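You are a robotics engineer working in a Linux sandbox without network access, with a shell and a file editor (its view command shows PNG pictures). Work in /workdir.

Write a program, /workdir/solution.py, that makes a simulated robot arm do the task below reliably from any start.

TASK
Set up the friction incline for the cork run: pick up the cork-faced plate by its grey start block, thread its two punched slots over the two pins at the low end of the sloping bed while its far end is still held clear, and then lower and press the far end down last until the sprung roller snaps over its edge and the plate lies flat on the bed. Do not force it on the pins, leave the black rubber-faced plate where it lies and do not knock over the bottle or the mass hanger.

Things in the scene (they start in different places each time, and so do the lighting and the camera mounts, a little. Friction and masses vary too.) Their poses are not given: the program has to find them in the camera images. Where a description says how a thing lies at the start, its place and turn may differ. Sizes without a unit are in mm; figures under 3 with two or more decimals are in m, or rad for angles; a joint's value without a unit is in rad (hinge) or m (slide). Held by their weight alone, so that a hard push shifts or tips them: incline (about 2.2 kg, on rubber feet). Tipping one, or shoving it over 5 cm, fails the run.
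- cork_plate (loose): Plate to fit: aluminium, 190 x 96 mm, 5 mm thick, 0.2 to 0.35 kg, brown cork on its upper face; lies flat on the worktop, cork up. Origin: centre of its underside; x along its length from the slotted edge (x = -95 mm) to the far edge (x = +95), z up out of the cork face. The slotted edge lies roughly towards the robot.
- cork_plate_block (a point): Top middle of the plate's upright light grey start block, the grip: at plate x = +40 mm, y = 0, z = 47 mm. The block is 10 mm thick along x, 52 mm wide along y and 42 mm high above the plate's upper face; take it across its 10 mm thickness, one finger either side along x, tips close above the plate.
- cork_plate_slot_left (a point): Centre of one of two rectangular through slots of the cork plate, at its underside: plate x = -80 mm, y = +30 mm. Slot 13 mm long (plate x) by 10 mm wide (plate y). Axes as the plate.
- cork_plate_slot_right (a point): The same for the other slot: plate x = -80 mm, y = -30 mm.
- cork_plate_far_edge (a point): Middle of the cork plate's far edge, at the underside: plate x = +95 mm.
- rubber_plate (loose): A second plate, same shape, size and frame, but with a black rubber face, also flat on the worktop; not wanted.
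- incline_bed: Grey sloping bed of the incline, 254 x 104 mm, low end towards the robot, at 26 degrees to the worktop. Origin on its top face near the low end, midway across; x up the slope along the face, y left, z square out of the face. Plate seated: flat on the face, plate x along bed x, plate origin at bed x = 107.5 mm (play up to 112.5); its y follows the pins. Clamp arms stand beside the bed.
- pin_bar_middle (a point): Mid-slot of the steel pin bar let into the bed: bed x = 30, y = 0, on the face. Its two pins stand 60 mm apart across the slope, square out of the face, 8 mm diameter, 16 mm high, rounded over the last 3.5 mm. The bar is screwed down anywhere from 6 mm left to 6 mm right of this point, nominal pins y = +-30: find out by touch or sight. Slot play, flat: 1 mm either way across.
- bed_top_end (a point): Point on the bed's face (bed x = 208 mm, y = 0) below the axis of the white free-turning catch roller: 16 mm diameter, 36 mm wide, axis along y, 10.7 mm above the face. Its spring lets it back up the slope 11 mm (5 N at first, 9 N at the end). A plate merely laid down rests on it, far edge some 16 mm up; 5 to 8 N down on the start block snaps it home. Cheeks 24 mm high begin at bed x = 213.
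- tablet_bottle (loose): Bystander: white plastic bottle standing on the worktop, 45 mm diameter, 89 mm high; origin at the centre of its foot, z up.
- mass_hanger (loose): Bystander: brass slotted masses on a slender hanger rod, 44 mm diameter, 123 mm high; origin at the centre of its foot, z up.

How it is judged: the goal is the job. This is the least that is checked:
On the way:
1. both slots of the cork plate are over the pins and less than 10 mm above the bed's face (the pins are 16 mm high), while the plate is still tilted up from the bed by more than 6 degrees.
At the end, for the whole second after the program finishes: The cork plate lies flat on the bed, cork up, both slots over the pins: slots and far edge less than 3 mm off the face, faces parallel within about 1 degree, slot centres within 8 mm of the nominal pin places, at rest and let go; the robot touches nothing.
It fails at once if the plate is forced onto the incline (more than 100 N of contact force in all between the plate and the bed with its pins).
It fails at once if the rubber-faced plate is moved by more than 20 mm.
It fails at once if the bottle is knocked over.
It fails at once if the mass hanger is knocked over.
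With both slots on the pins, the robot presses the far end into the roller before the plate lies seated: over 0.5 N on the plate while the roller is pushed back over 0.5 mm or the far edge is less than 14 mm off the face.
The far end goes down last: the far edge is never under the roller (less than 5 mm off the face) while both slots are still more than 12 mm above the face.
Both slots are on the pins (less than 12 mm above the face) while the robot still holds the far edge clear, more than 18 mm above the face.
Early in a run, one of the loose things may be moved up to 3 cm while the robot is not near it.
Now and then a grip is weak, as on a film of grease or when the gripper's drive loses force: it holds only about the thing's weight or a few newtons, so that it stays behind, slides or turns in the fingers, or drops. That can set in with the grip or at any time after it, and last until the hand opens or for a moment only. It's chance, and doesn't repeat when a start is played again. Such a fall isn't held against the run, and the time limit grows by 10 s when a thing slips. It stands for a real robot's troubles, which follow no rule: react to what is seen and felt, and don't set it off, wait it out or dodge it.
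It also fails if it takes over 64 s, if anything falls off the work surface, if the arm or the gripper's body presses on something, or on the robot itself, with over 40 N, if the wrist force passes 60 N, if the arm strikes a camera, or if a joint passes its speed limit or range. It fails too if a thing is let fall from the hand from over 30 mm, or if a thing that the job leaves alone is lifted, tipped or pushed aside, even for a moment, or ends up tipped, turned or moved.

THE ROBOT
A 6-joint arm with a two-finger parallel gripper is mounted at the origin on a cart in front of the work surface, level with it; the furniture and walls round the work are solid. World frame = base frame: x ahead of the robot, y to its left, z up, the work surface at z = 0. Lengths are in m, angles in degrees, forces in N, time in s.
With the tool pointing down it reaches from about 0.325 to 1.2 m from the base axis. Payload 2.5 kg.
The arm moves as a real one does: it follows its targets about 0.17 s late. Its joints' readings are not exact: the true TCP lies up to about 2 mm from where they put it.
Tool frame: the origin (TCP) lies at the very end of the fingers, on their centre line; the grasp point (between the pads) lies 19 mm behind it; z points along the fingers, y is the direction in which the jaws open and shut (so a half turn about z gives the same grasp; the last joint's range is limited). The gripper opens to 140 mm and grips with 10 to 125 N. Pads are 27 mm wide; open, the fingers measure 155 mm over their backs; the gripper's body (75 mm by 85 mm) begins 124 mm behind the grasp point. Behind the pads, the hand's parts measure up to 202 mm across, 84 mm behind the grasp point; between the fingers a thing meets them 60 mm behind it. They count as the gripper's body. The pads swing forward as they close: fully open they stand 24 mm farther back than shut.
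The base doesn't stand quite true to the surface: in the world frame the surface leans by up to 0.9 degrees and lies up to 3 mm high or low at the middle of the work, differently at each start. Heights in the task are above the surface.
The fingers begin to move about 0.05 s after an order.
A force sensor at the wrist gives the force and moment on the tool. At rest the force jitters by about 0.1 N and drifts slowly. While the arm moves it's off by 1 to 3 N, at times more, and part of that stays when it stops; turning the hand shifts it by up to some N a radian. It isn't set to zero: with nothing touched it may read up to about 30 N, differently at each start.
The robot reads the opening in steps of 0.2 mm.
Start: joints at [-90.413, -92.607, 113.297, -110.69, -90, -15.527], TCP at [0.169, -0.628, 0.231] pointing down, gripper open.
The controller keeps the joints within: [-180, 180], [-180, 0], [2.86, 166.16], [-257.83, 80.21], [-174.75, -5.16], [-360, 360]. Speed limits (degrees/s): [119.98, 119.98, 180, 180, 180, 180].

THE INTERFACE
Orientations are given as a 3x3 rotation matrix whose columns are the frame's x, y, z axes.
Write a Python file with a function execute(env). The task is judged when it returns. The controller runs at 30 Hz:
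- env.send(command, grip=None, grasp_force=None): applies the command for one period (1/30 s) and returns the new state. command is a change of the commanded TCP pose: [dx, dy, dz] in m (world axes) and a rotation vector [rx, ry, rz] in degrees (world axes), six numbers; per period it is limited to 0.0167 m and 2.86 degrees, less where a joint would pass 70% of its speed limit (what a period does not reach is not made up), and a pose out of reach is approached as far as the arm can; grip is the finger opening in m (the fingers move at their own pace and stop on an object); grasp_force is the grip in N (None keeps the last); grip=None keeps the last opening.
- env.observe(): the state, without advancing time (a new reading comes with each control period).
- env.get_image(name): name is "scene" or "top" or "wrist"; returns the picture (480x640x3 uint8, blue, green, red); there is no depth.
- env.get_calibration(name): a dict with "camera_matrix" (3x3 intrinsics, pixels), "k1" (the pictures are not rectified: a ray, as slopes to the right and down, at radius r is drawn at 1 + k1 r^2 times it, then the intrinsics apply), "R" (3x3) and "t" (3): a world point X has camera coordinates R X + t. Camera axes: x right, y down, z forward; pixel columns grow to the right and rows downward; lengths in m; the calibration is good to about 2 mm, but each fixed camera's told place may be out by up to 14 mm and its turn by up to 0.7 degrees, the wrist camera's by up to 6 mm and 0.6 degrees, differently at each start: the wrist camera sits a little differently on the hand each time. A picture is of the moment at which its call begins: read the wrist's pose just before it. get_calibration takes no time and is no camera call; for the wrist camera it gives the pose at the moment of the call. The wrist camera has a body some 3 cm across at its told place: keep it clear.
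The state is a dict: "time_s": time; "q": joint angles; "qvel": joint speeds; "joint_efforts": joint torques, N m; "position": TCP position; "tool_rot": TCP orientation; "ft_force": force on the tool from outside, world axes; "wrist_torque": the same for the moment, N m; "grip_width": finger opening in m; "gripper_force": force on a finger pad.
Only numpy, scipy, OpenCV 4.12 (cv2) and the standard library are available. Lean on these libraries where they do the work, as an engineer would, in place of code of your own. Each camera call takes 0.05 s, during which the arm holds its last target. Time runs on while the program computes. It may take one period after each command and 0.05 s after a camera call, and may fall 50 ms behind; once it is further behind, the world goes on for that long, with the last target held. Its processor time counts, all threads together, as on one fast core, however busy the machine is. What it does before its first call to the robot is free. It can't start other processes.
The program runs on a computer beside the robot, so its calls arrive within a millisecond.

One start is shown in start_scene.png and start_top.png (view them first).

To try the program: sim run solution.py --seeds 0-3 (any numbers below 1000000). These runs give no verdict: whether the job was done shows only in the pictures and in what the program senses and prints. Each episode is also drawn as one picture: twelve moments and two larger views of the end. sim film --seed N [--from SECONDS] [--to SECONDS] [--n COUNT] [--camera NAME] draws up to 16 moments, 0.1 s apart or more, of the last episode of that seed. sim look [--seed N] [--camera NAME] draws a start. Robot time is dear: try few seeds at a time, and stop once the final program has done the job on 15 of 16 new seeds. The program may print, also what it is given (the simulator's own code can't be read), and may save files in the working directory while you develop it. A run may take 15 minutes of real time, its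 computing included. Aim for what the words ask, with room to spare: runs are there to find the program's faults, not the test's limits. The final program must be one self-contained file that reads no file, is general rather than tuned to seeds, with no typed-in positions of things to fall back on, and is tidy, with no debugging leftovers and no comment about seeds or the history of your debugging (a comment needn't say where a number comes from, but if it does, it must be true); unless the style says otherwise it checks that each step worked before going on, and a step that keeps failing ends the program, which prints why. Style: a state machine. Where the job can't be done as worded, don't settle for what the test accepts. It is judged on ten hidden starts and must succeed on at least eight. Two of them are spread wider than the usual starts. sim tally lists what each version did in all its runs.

View /workdir/start_scene.png

View /workdir/start_top.png

```bash
cd /workdir; ls -la; sim --help; sim run --help; sim film --help; sim look --help; nproc; python3 -V
```

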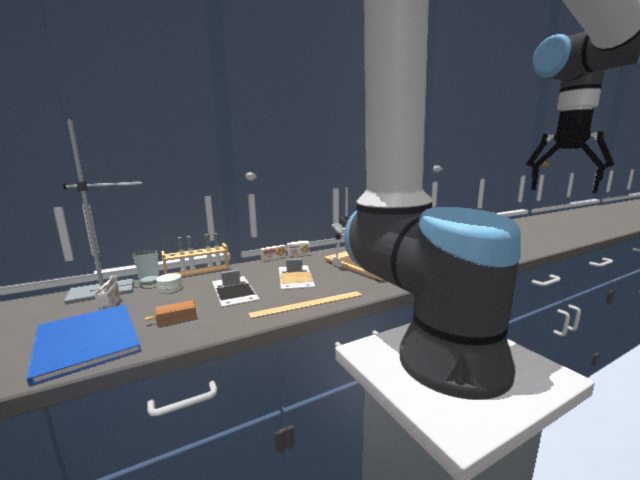

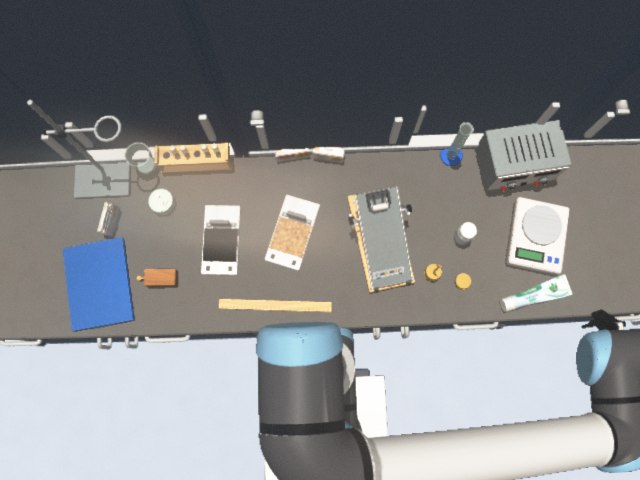

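```text
total 876
drwxr-xr-x  3 agent agent   4096 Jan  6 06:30 .
drwxr-xr-x 23 root  root    4096 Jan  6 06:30 ..
drwxr-xr-x  2 agent agent   4096 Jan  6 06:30 pics
-rw-r--r--  1 agent agent 453003 Jan  1  1970 start_scene.png
-rw-r--r--  1 agent agent 428778 Jan  1  1970 start_top.png
usage: sim [-h] {run,look,film,tally} ...

positional arguments:
  {run,look,film,tally}

options:
  -h, --help            show this help message and exit
usage: sim run [-h] [--seeds SEEDS] [--film] program

positional arguments:
  program

options:
  -h, --help     show this help message and exit
  --seeds SEEDS
  --film
usage: sim film [-h] [--seed SEED] [--from START] [--to STOP] [--n N]
                [--camera CAMERA]

options:
  -h, --help       show this help message and exit
  --seed SEED
  --from START
  --to STOP
  --n N
  --camera CAMERA
usage: sim look [-h] [--seed SEED] [--camera CAMERA]

options:
  -h, --help       show this help message and exit
  --seed SEED
  --camera CAMERA
4
Python 3.13.15
```

```bash
cd /workdir; for s in 0 1 2 3 4 5; do sim look --seed $s --camera top; done; sim look --seed 0 --camera wrist; ls pics; python3 -c "import cv2,scipy,numpy;print(cv2.__version__,scipy.__version__,numpy.__version__)"; python3 -c "import matplotlib"
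```

```text
picture: /workdir/pics/look_1.png
picture: /workdir/pics/look_2.png
picture: /workdir/pics/look_3.png
picture: /workdir/pics/look_4.png
picture: /workdir/pics/look_5.png
picture: /workdir/pics/look_6.png
picture: /workdir/pics/look_7.png
look_1.png
look_2.png
look_3.png
look_4.png
look_5.png
look_6.png
look_7.png
4.12.0 1.16.1 2.3.5
Traceback (most recent call last):
  File "<string>", line 1, in <module>
    import matplotlib
ModuleNotFoundError: No module named 'matplotlib'
```

```bash
cd /workdir; python3 -c "
import cv2,numpy as np
im=[cv2.imread(f'pics/look_{i}.png') for i in range(1,7)]
print(im[0].shape)
cv2.imwrite('m.png',np.vstack([np.hstack(im[i:i+2]) for i in (0,2,4)]))"
```

View /workdir/m.png

View /workdir/pics/look_7.png

```text
(480, 640, 3)
```

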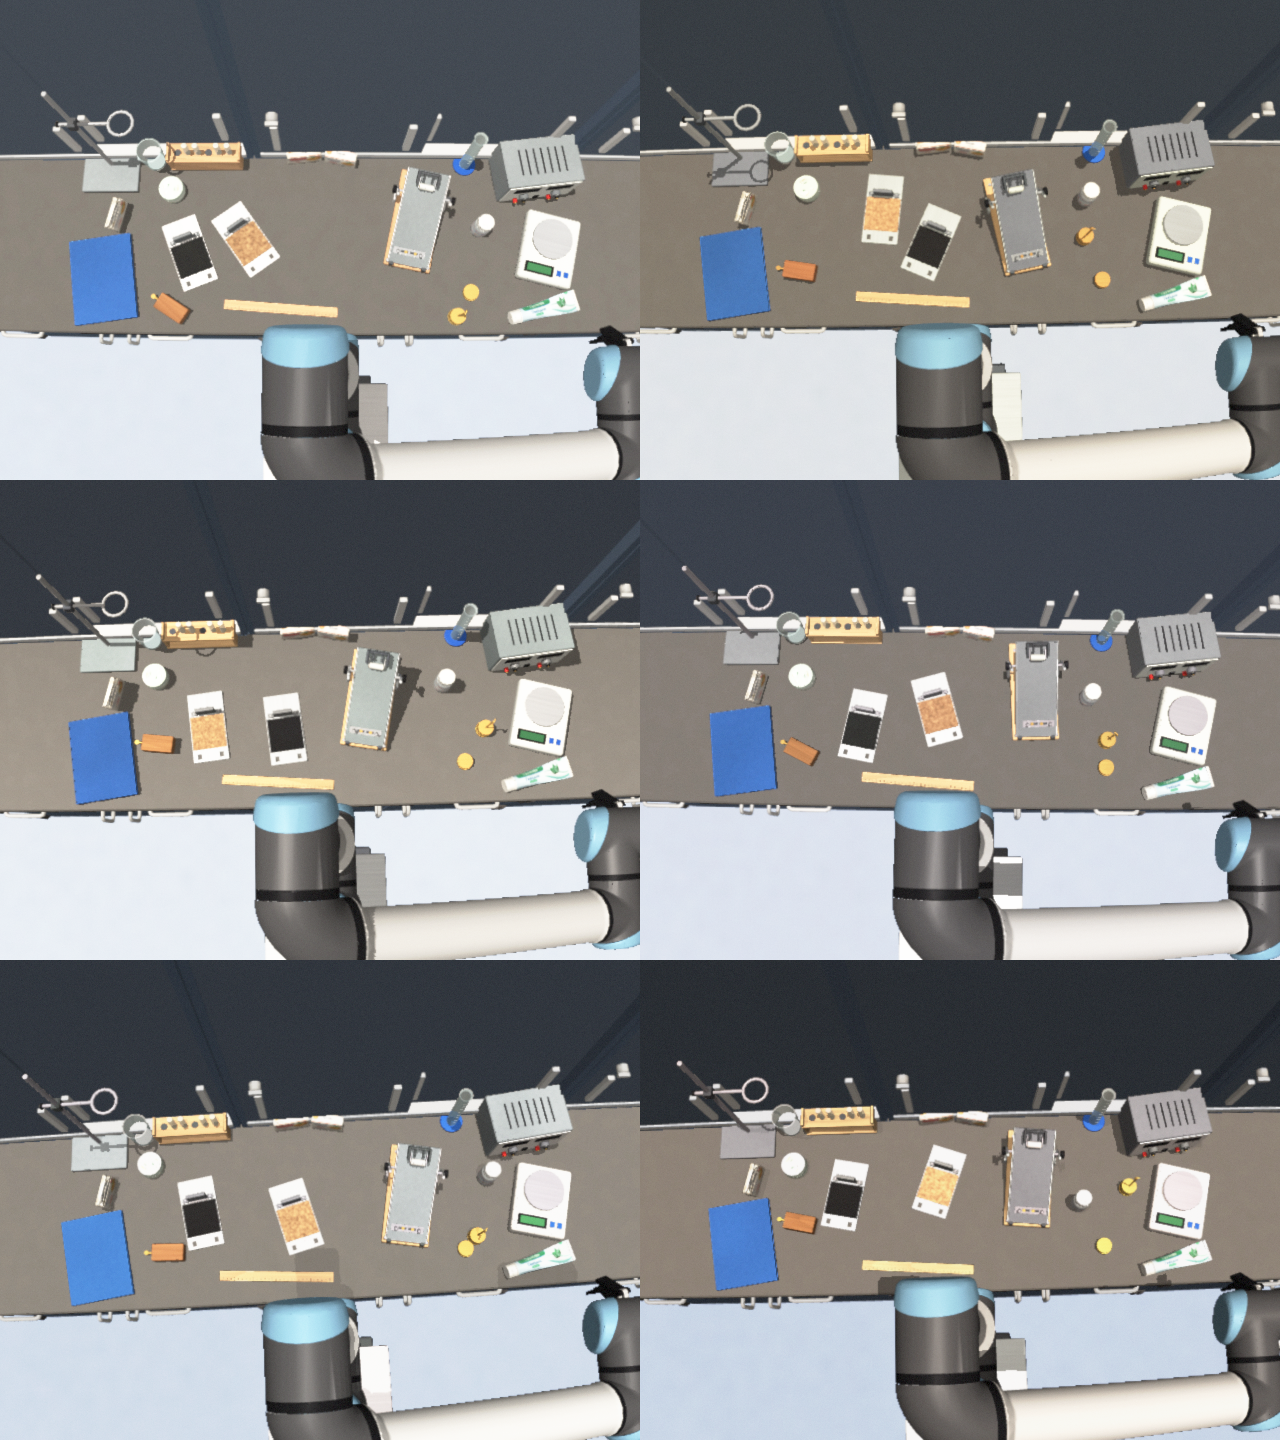

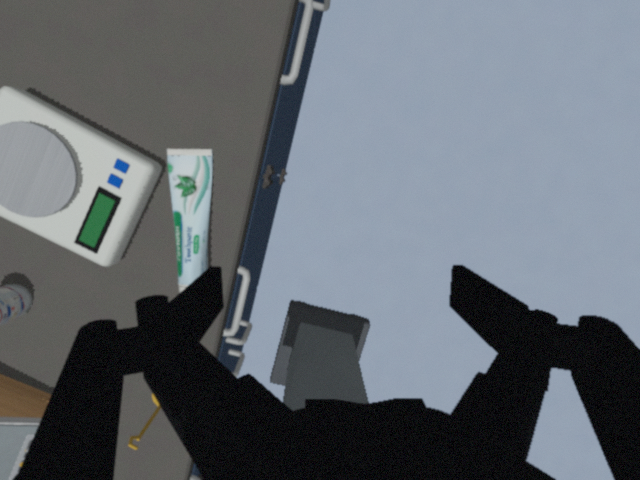

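```bash
cd /workdir; mkdir -p d; cat > p0.py <<'E'
import numpy as np, cv2, pickle
def execute(env):
    np.set_printoptions(precision=4,suppress=True)
    s=env.observe(); print(s)
    for n in ('scene','top','wrist'):
        c=env.get_calibration(n); print(n,c)
        R=np.array(c['R']);t=np.array(c['t']);print('pos',-R.T@t)
    Rt=np.array(s['tool_rot']);print('cam in tool',Rt.T@(-R.T@t-s['position']),'\n',Rt.T@R.T)
    pickle.dump((env.get_image('top'),env.get_calibration('top')),open('d/top0.pkl','wb'))
E
sim run p0.py --seeds 0
```

```text
seed 0: ran (1.35 s)
  peaks (forces smoothed over 0.04 s; joint_speed as a share of its limit): {'wrist_N': 0.04, 'joint_speed': 0.0}
  printed:
    {'time_s': 0.0, 'q': array([ -90.4139,  -92.6078,  113.2989, -110.6893,  -90.0003,  -15.5302]), 'qvel': array([ 0.0407, -0.0311, -0.1014, -0.0378, -0.0967,  0.0179]), 'joint_efforts': array([ -0.2404, -39.4399, -44.8512,  -4.3019,  -0.0122,   0.0082]), 'position': array([ 0.1695, -0.6275,  0.2312]), 'tool_rot': array([[ 0.2608, -0.9654, -0.    ],
           [-0.9654, -0.2608,  0.    ],
           [-0.    , -0.    , -1.    ]]), 'ft_force': array([  3.8982,   7.5762, -12.6955]), 'wrist_torque': array([ 0.2609, -0.0131,  0.0732]), 'gripper_force': 0.0, 'grip_width': 0.13991900000000002}
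    scene {'camera_matrix': array([[324.6736,   0.    , 316.1312],
           [  0.    , 324.6736, 243.5732],
           [  0.    ,   0.    ,   1.    ]]), 'k1': -0.010811831737555521, 'R': array([[-0.4991, -0.8657, -0.0375],
           [-0.1972,  0.1556, -0.9679],
           [ 0.8438, -0.4757, -0.2484]]), 't': array([0.2221, 0.1957, 0.5737])}
    pos [-0.3347  0.4347  0.3403]
    top {'camera_matrix': array([[623.6553,   0.    , 321.8804],
           [  0.    , 623.6553, 234.8436],
           [  0.    ,   0.    ,   1.    ]]), 'k1': -0.13146756560287434, 'R': array([[-0.0087, -0.9999, -0.0079],
           [-0.9771,  0.0102, -0.2125],
           [ 0.2126,  0.0058, -0.9771]]), 't': array([0.0136, 0.5378, 1.5751])}
    pos [ 0.1908 -0.0011  1.6535]
    wrist {'camera_matrix': array([[337.2341,   0.    , 318.4772],
           [  0.    , 337.2341, 240.1314],
           [  0.    ,   0.    ,   1.    ]]), 'k1': 0.009857003862594357, 'R': array([[-0.9655, -0.2605,  0.0001],
           [-0.2554,  0.9466,  0.1966],
           [-0.0514,  0.1898, -0.9805]]), 't': array([0.0092, 0.6119, 0.5871])}
    pos [ 0.1953 -0.6882  0.4553]
    cam in tool [ 0.0654 -0.0091 -0.2241] 
     [[-0.0003 -0.9805 -0.1966]
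     [ 1.     -0.0003  0.0001]
     [-0.0001 -0.1966  0.9805]]
1 run
```

```bash
cd /workdir; cat > lib0.py <<'E'
import numpy as np, cv2, pickle
from scipy.spatial.transform import Rotation as Rot
def rz(a): return Rot.from_euler('z',a,degrees=True).as_matrix()
def ry(a): return Rot.from_euler('y',a,degrees=True).as_matrix()
def rx(a): return Rot.from_euler('x',a,degrees=True).as_matrix()
DOWN=np.array([[0,-1,0],[-1,0,0],[0,0,-1.]])
def back(c,uv,z):
    K=c['camera_matrix'];p=cv2.undistortPoints(np.array([[uv]],float),K,np.array([c['k1'],0,0,0]))[0,0]
    o=-c['R'].T@c['t'];d=c['R'].T@np.r_[p,1];return o+d*(z-o[2])/d[2]
class A:
    def __init__(s,env):
        s.env=env;s.s=env.observe();s.p=s.s['position'].copy();s.R=s.s['tool_rot'].copy();s.shots=[];s.log=[]
    def step(s,p,R,**k):
        s.s=s.env.send(np.r_[p-s.p,Rot.from_matrix(R@s.R.T).as_rotvec(degrees=True)],**k);s.p=p.copy();s.R=R.copy()
        s.log.append((s.p,s.R,s.s))
    def move(s,p,R,v=.3,w=50,wait=12,**k):
        p=np.array(p,float);p0=s.p;R0=s.R;r=Rot.from_matrix(R@R0.T).as_rotvec()
        n=int(30*max(1.5*np.linalg.norm(p-p0)/v,1.5*np.degrees(np.linalg.norm(r))/w,.3))+1
        for i in range(1,n+1):
            u=i/n;u=u*u*(3-2*u);s.step(p0+(p-p0)*u,Rot.from_rotvec(r*u).as_matrix()@R0,**k)
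        s.wait(wait)
    def wait(s,n,**k):
        for i in range(n): s.step(s.p,s.R,**k)
    def shot(s,name):
        st=s.env.observe();c=s.env.get_calibration('wrist');im=s.env.get_image('wrist');s.shots.append((name,im,c,st))
        print(name,round(st['time_s'],2),((st['position']-s.p)*1e3).round(2),st['q'].round(1),st['ft_force'].round(2))
        cv2.imwrite(f'd/{name}.png',im)
E
cat lib0.py > p1.py; cat >> p1.py <<'E'
def execute(env):
    a=A(env);c=env.get_calibration('top')
    P=back(c,(246,238),0.005);B=back(c,(418,222),0.08);print(P,B)
    a.move(B+[-.03,0,.2],DOWN,grip=.05);a.shot('b0')
    Rb=rz(-12)@ry(-26)
    a.move(B+Rb@[-.03,0,.12],Rb@DOWN);a.shot('b1')
    a.move(B+Rb@[-.02,0,.07],Rb@DOWN);a.shot('b2')
    a.move(B+[-.08,0,.1],rz(60)@DOWN);a.shot('b3')
    a.move(B+[-.08,0,.1],rz(120)@DOWN);a.shot('b4')
    a.move(B+[-.08,0,.14],rz(30)@DOWN,wait=0)
    a.move(P+[0,0,.2],rz(30)@DOWN);a.shot('p0')
    a.move(P+[0,0,.1],rz(30)@DOWN);a.shot('p1')
    a.move(P+[0,0,.1],rz(120)@DOWN);a.shot('p2')
    pickle.dump((a.shots,a.log),open('d/e1.pkl','wb'))
E
sim run p1.py --seeds 0; python3 -c "
import cv2,numpy as np
im=[cv2.imread(f'd/{i}.png') for i in 'b0 b1 b2 b3 b4 p0 p1 p2'.split()]
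cv2.imwrite('m.png',np.vstack([np.hstack(im[i:i+2]) for i in (0,2,4,6)]))"
```

View /workdir/m.png

```text
seed 0: ran (21.2 s)
  peaks (forces smoothed over 0.04 s; joint_speed as a share of its limit): {'wrist_N': 1.79, 'joint_speed': 0.3}
  printed:
    [0.54281605 0.21444014 0.005     ] [ 0.5646646  -0.24180393  0.08      ]
    b0 3.1 [-0.03 -0.06  0.01] [ -41.6 -100.6  115.1 -104.5  -90.    48.4] [  4.54   7.63 -12.74]
    b1 4.42 [ 0.01 -0.05  0.09] [ -57.  -116.6  144.7 -137.1  -72.    48. ] [  4.69   7.31 -12.44]
    b2 5.2 [-0.18  0.02  0.21] [ -53.6 -108.3  145.5 -147.3  -73.1   51.4] [  4.66   7.03 -12.47]
    b3 7.95 [ 0.03 -0.02  0.03] [ -45.3 -101.8  126.7 -114.9  -90.   -15.2] [  2.47   7.44 -12.77]
    b4 10.23 [ 0.01 -0.05  0.02] [ -45.3 -101.8  126.7 -114.9  -90.   -75.2] [  1.35   5.48 -12.68]
    p0 15.72 [ 0.02 -0.12  0.02] [   4.2  -98.3  121.2 -112.9  -90.    64.2] [  3.52   7.66 -12.71]
    p1 16.7 [-0.02 -0.04  0.21] [   4.2  -92.9  127.9 -125.   -90.    64.2] [  3.23   7.82 -12.78]
    p2 19.85 [ 0.02 -0.03  0.02] [   4.2  -92.8  127.9 -125.   -90.   -25.8] [  1.41   5.52 -12.61]
seed 0 drawn, picture: /workdir/pics/film_2_0.png
1 run
```

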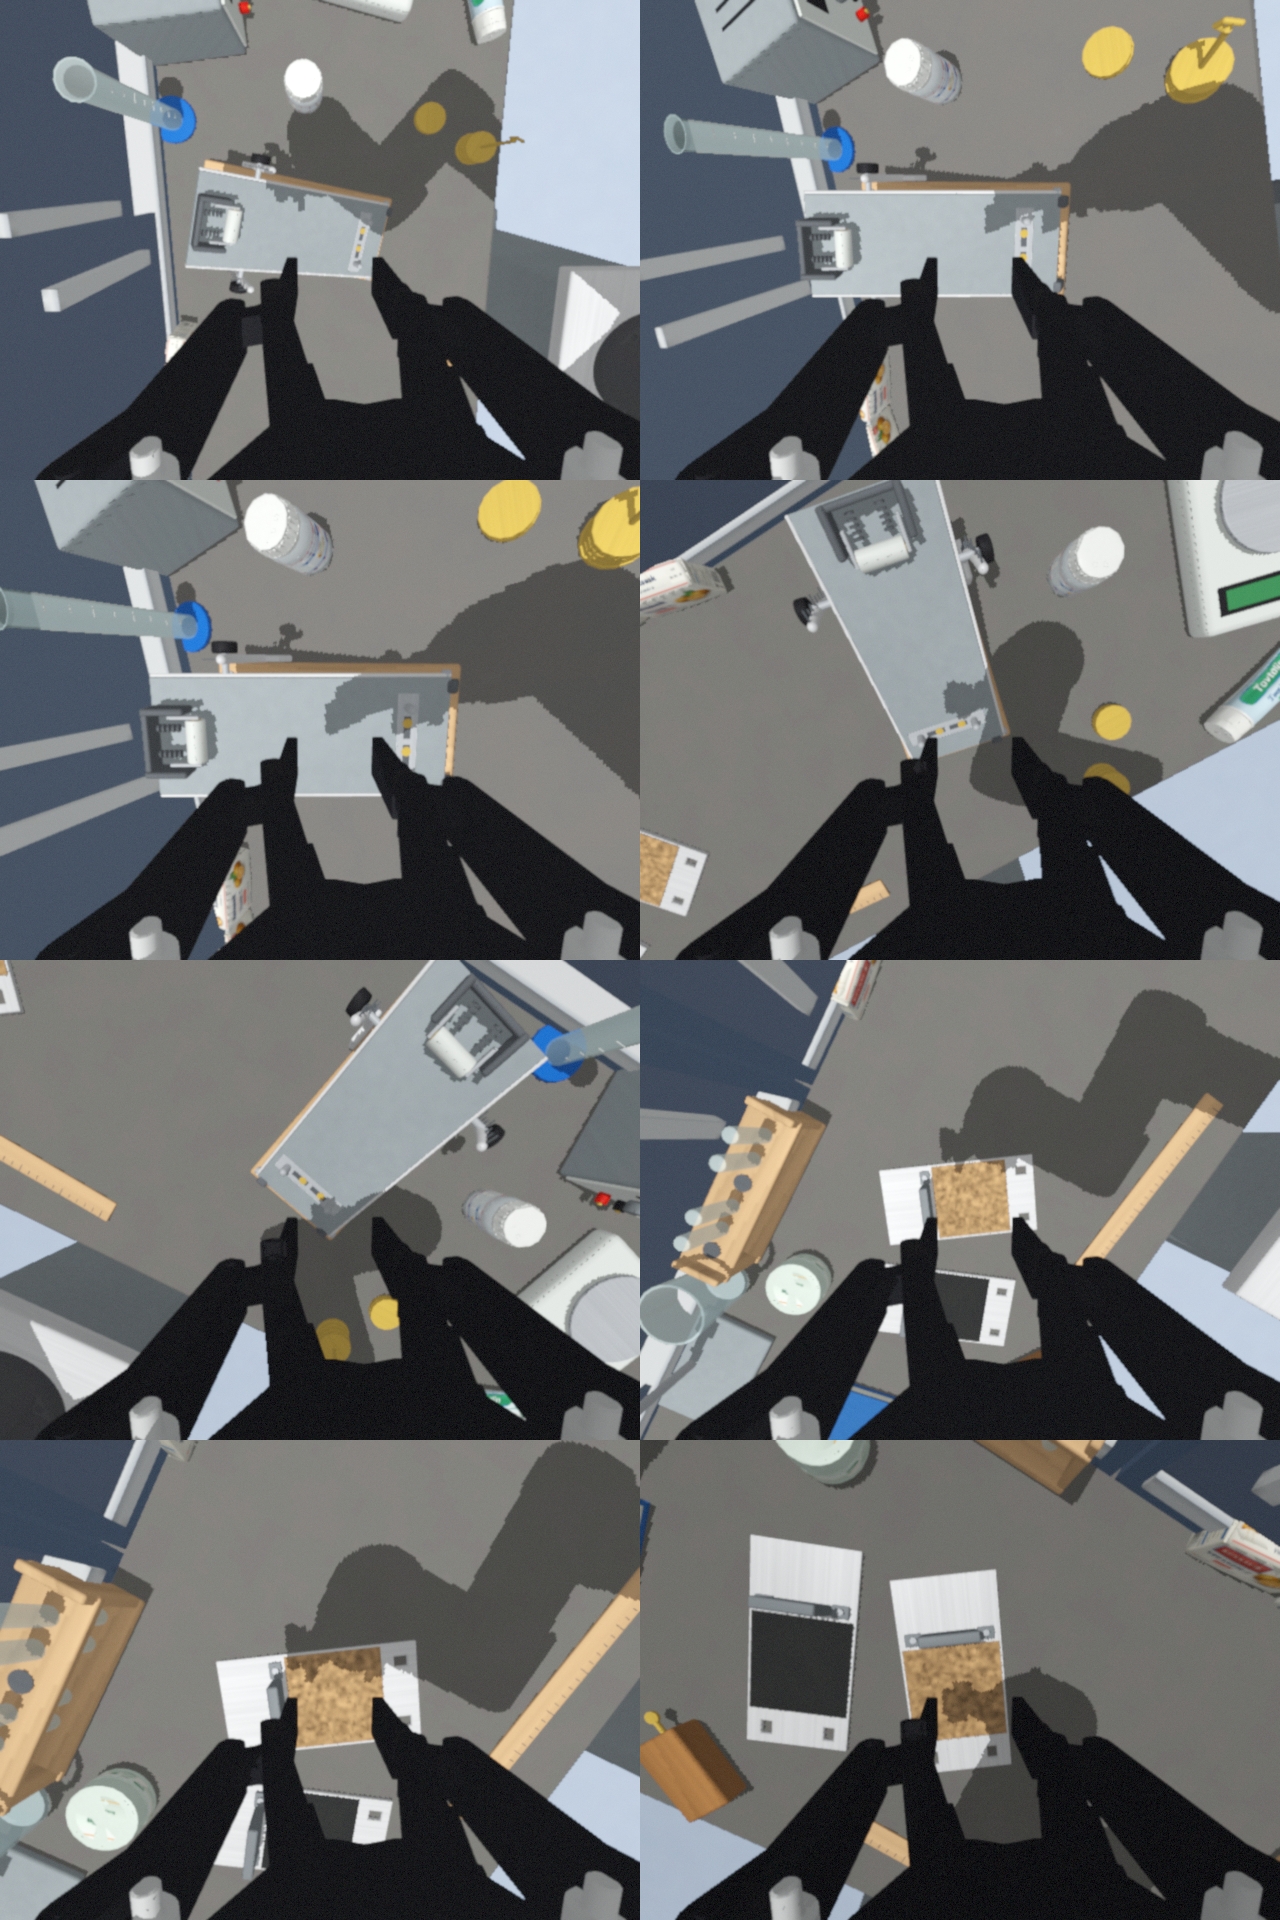

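```bash
cd /workdir; python3 -c "
import cv2,numpy as np
def cr(n,x,y,w=128,h=96,k=5): return cv2.resize(cv2.imread(f'd/{n}.png')[y:y+h,x:x+w],None,fx=k,fy=k,interpolation=cv2.INTER_CUBIC)
im=[cr('b2',350,190),cr('b3',250,205),cr('b4',235,185),cr('b2',125,215),cr('p2',240,160),cr('p2',100,220)]
cv2.imwrite('m.png',np.vstack([np.hstack(im[i:i+2]) for i in (0,2,4)]))"
```

View /workdir/m.png

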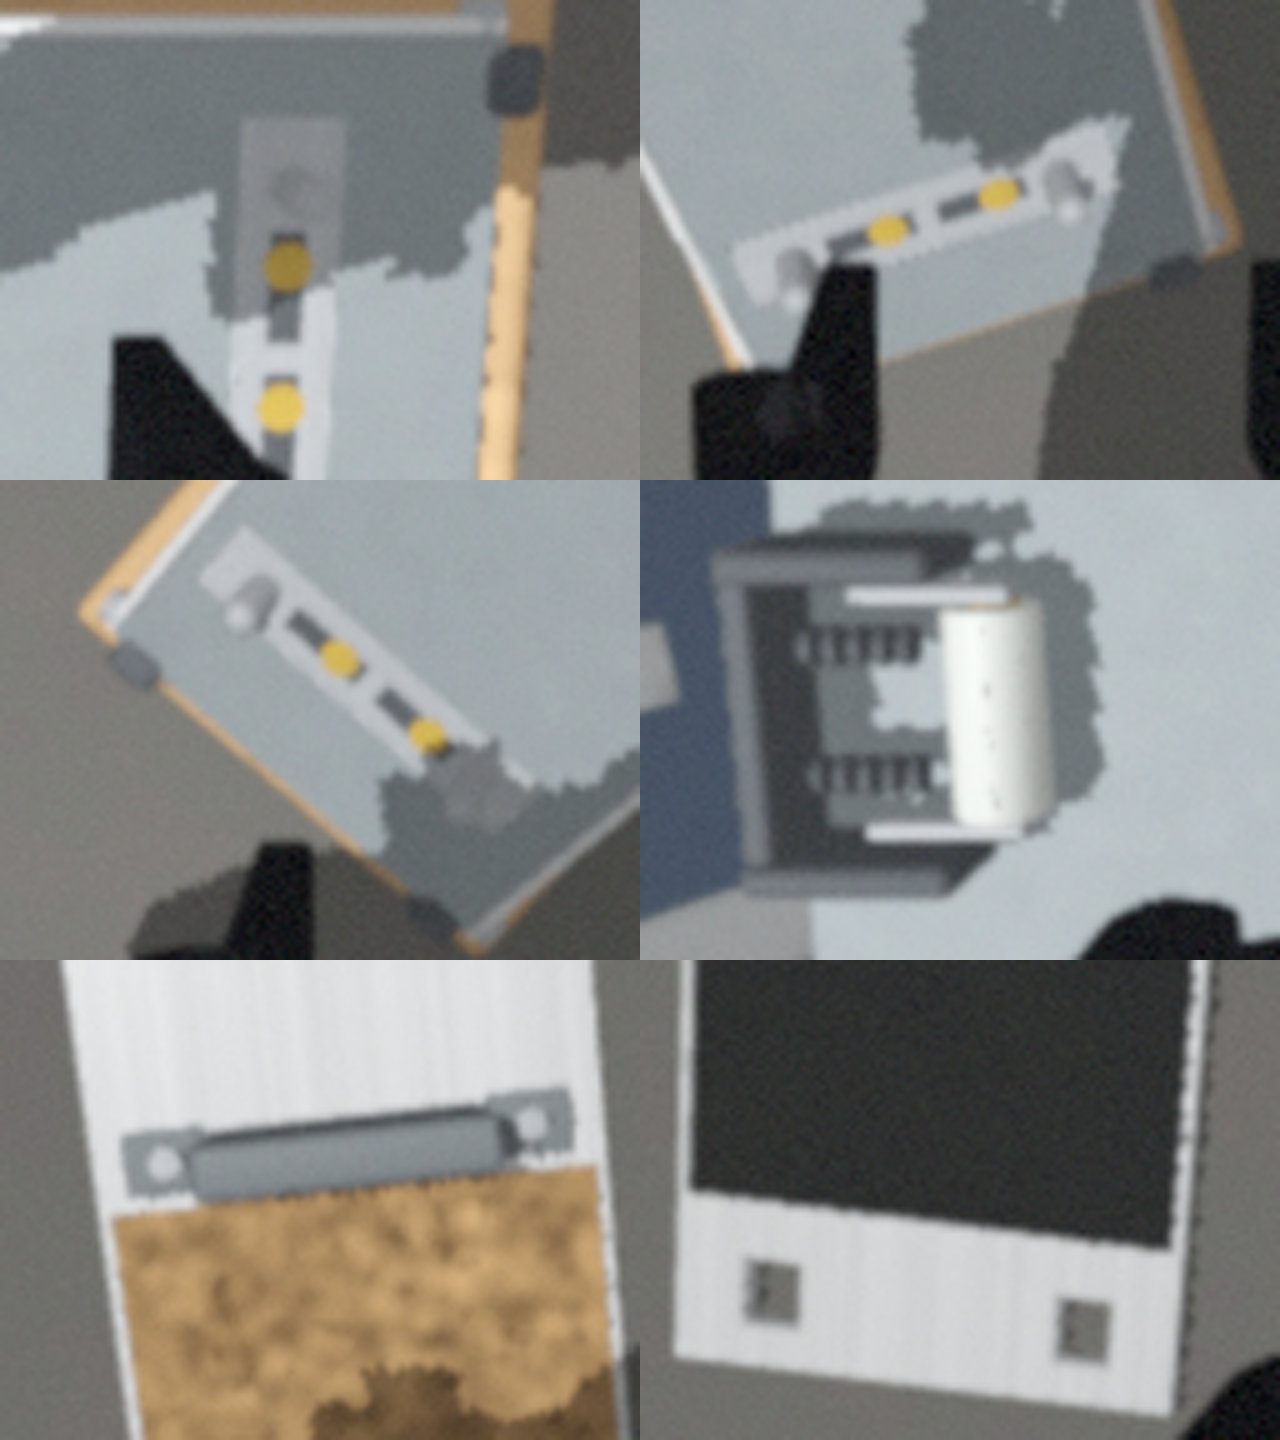

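```bash
cd /workdir; cat > a1.py <<'E'
from lib0 import *
from scipy.optimize import least_squares
np.set_printoptions(precision=4,suppress=True)
shots,log=pickle.load(open('d/e1.pkl','rb'));S={s[0]:s for s in shots}
def proj(c,X):
    x=X@c['R'].T+c['t'];u=x[...,:2]/x[...,2:];u=u*(1+c['k1']*(u**2).sum(-1,keepdims=True));K=c['camera_matrix'];return u*K[0,0]+K[:2,2]
obs={'R':{'b2':(407.2,243.),'b3':(321.2,243.4),'b4':(320.2,236.)},'L':{'b2':(405.8,271.2),'b3':(299.2,250.8),'b4':(302.6,220.6)}}
X={}
for k,o in obs.items():
    r=least_squares(lambda x:np.concatenate([proj(S[n][2],x)-uv for n,uv in o.items()]),[.5,-.2,.05]);X[k]=r.x;print(k,r.x,r.fun)
print(np.linalg.norm(X['L']-X['R']))
m=(X['L']+X['R'])/2
Rb=rz(-12)@ry(-26);o=m-Rb@[.03,0,0]
out=[]
for n in ['b0','b1','b2','b3','b4']:
    xs,ys=np.meshgrid(np.arange(-30,290,.25),np.arange(80,-80,-.25))
    uv=proj(S[n][2],o+np.stack([xs,ys,0*xs],-1)@Rb.T/1e3).astype('f4')
    im=cv2.remap(S[n][1],uv[...,0],uv[...,1],cv2.INTER_CUBIC)
    for x in range(-20,290,10):
        for y in range(-70,80,10): cv2.circle(im,((x+30)*4,(80-y)*4),2 if x%50 or y%50 else 4,(0,0,255),-1)
    out.append(im)
cv2.imwrite('m.png',np.vstack(out[2:]))
for n in S:
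    c=S[n][2];st=S[n][3];print(st['tool_rot'].T@(-c['R'].T@c['t']-st['position']))
E
python3 a1.py
```

View /workdir/m.png

```text
R [ 0.481 -0.233  0.06 ] [-1.151  -1.3735  0.4527  0.4575 -2.1009 -0.502 ]
L [ 0.4859 -0.2093  0.0607] [-1.1696 -1.3665  0.4732  0.3645 -2.1573 -0.3612]
0.02422182372394466
[ 0.0654 -0.0091 -0.2241]
[ 0.0653 -0.0092 -0.2241]
[ 0.0653 -0.0091 -0.2241]
[ 0.0653 -0.0091 -0.2241]
[ 0.0654 -0.0092 -0.2241]
[ 0.0653 -0.0091 -0.2241]
[ 0.0653 -0.0091 -0.2241]
[ 0.0653 -0.0092 -0.2241]
```

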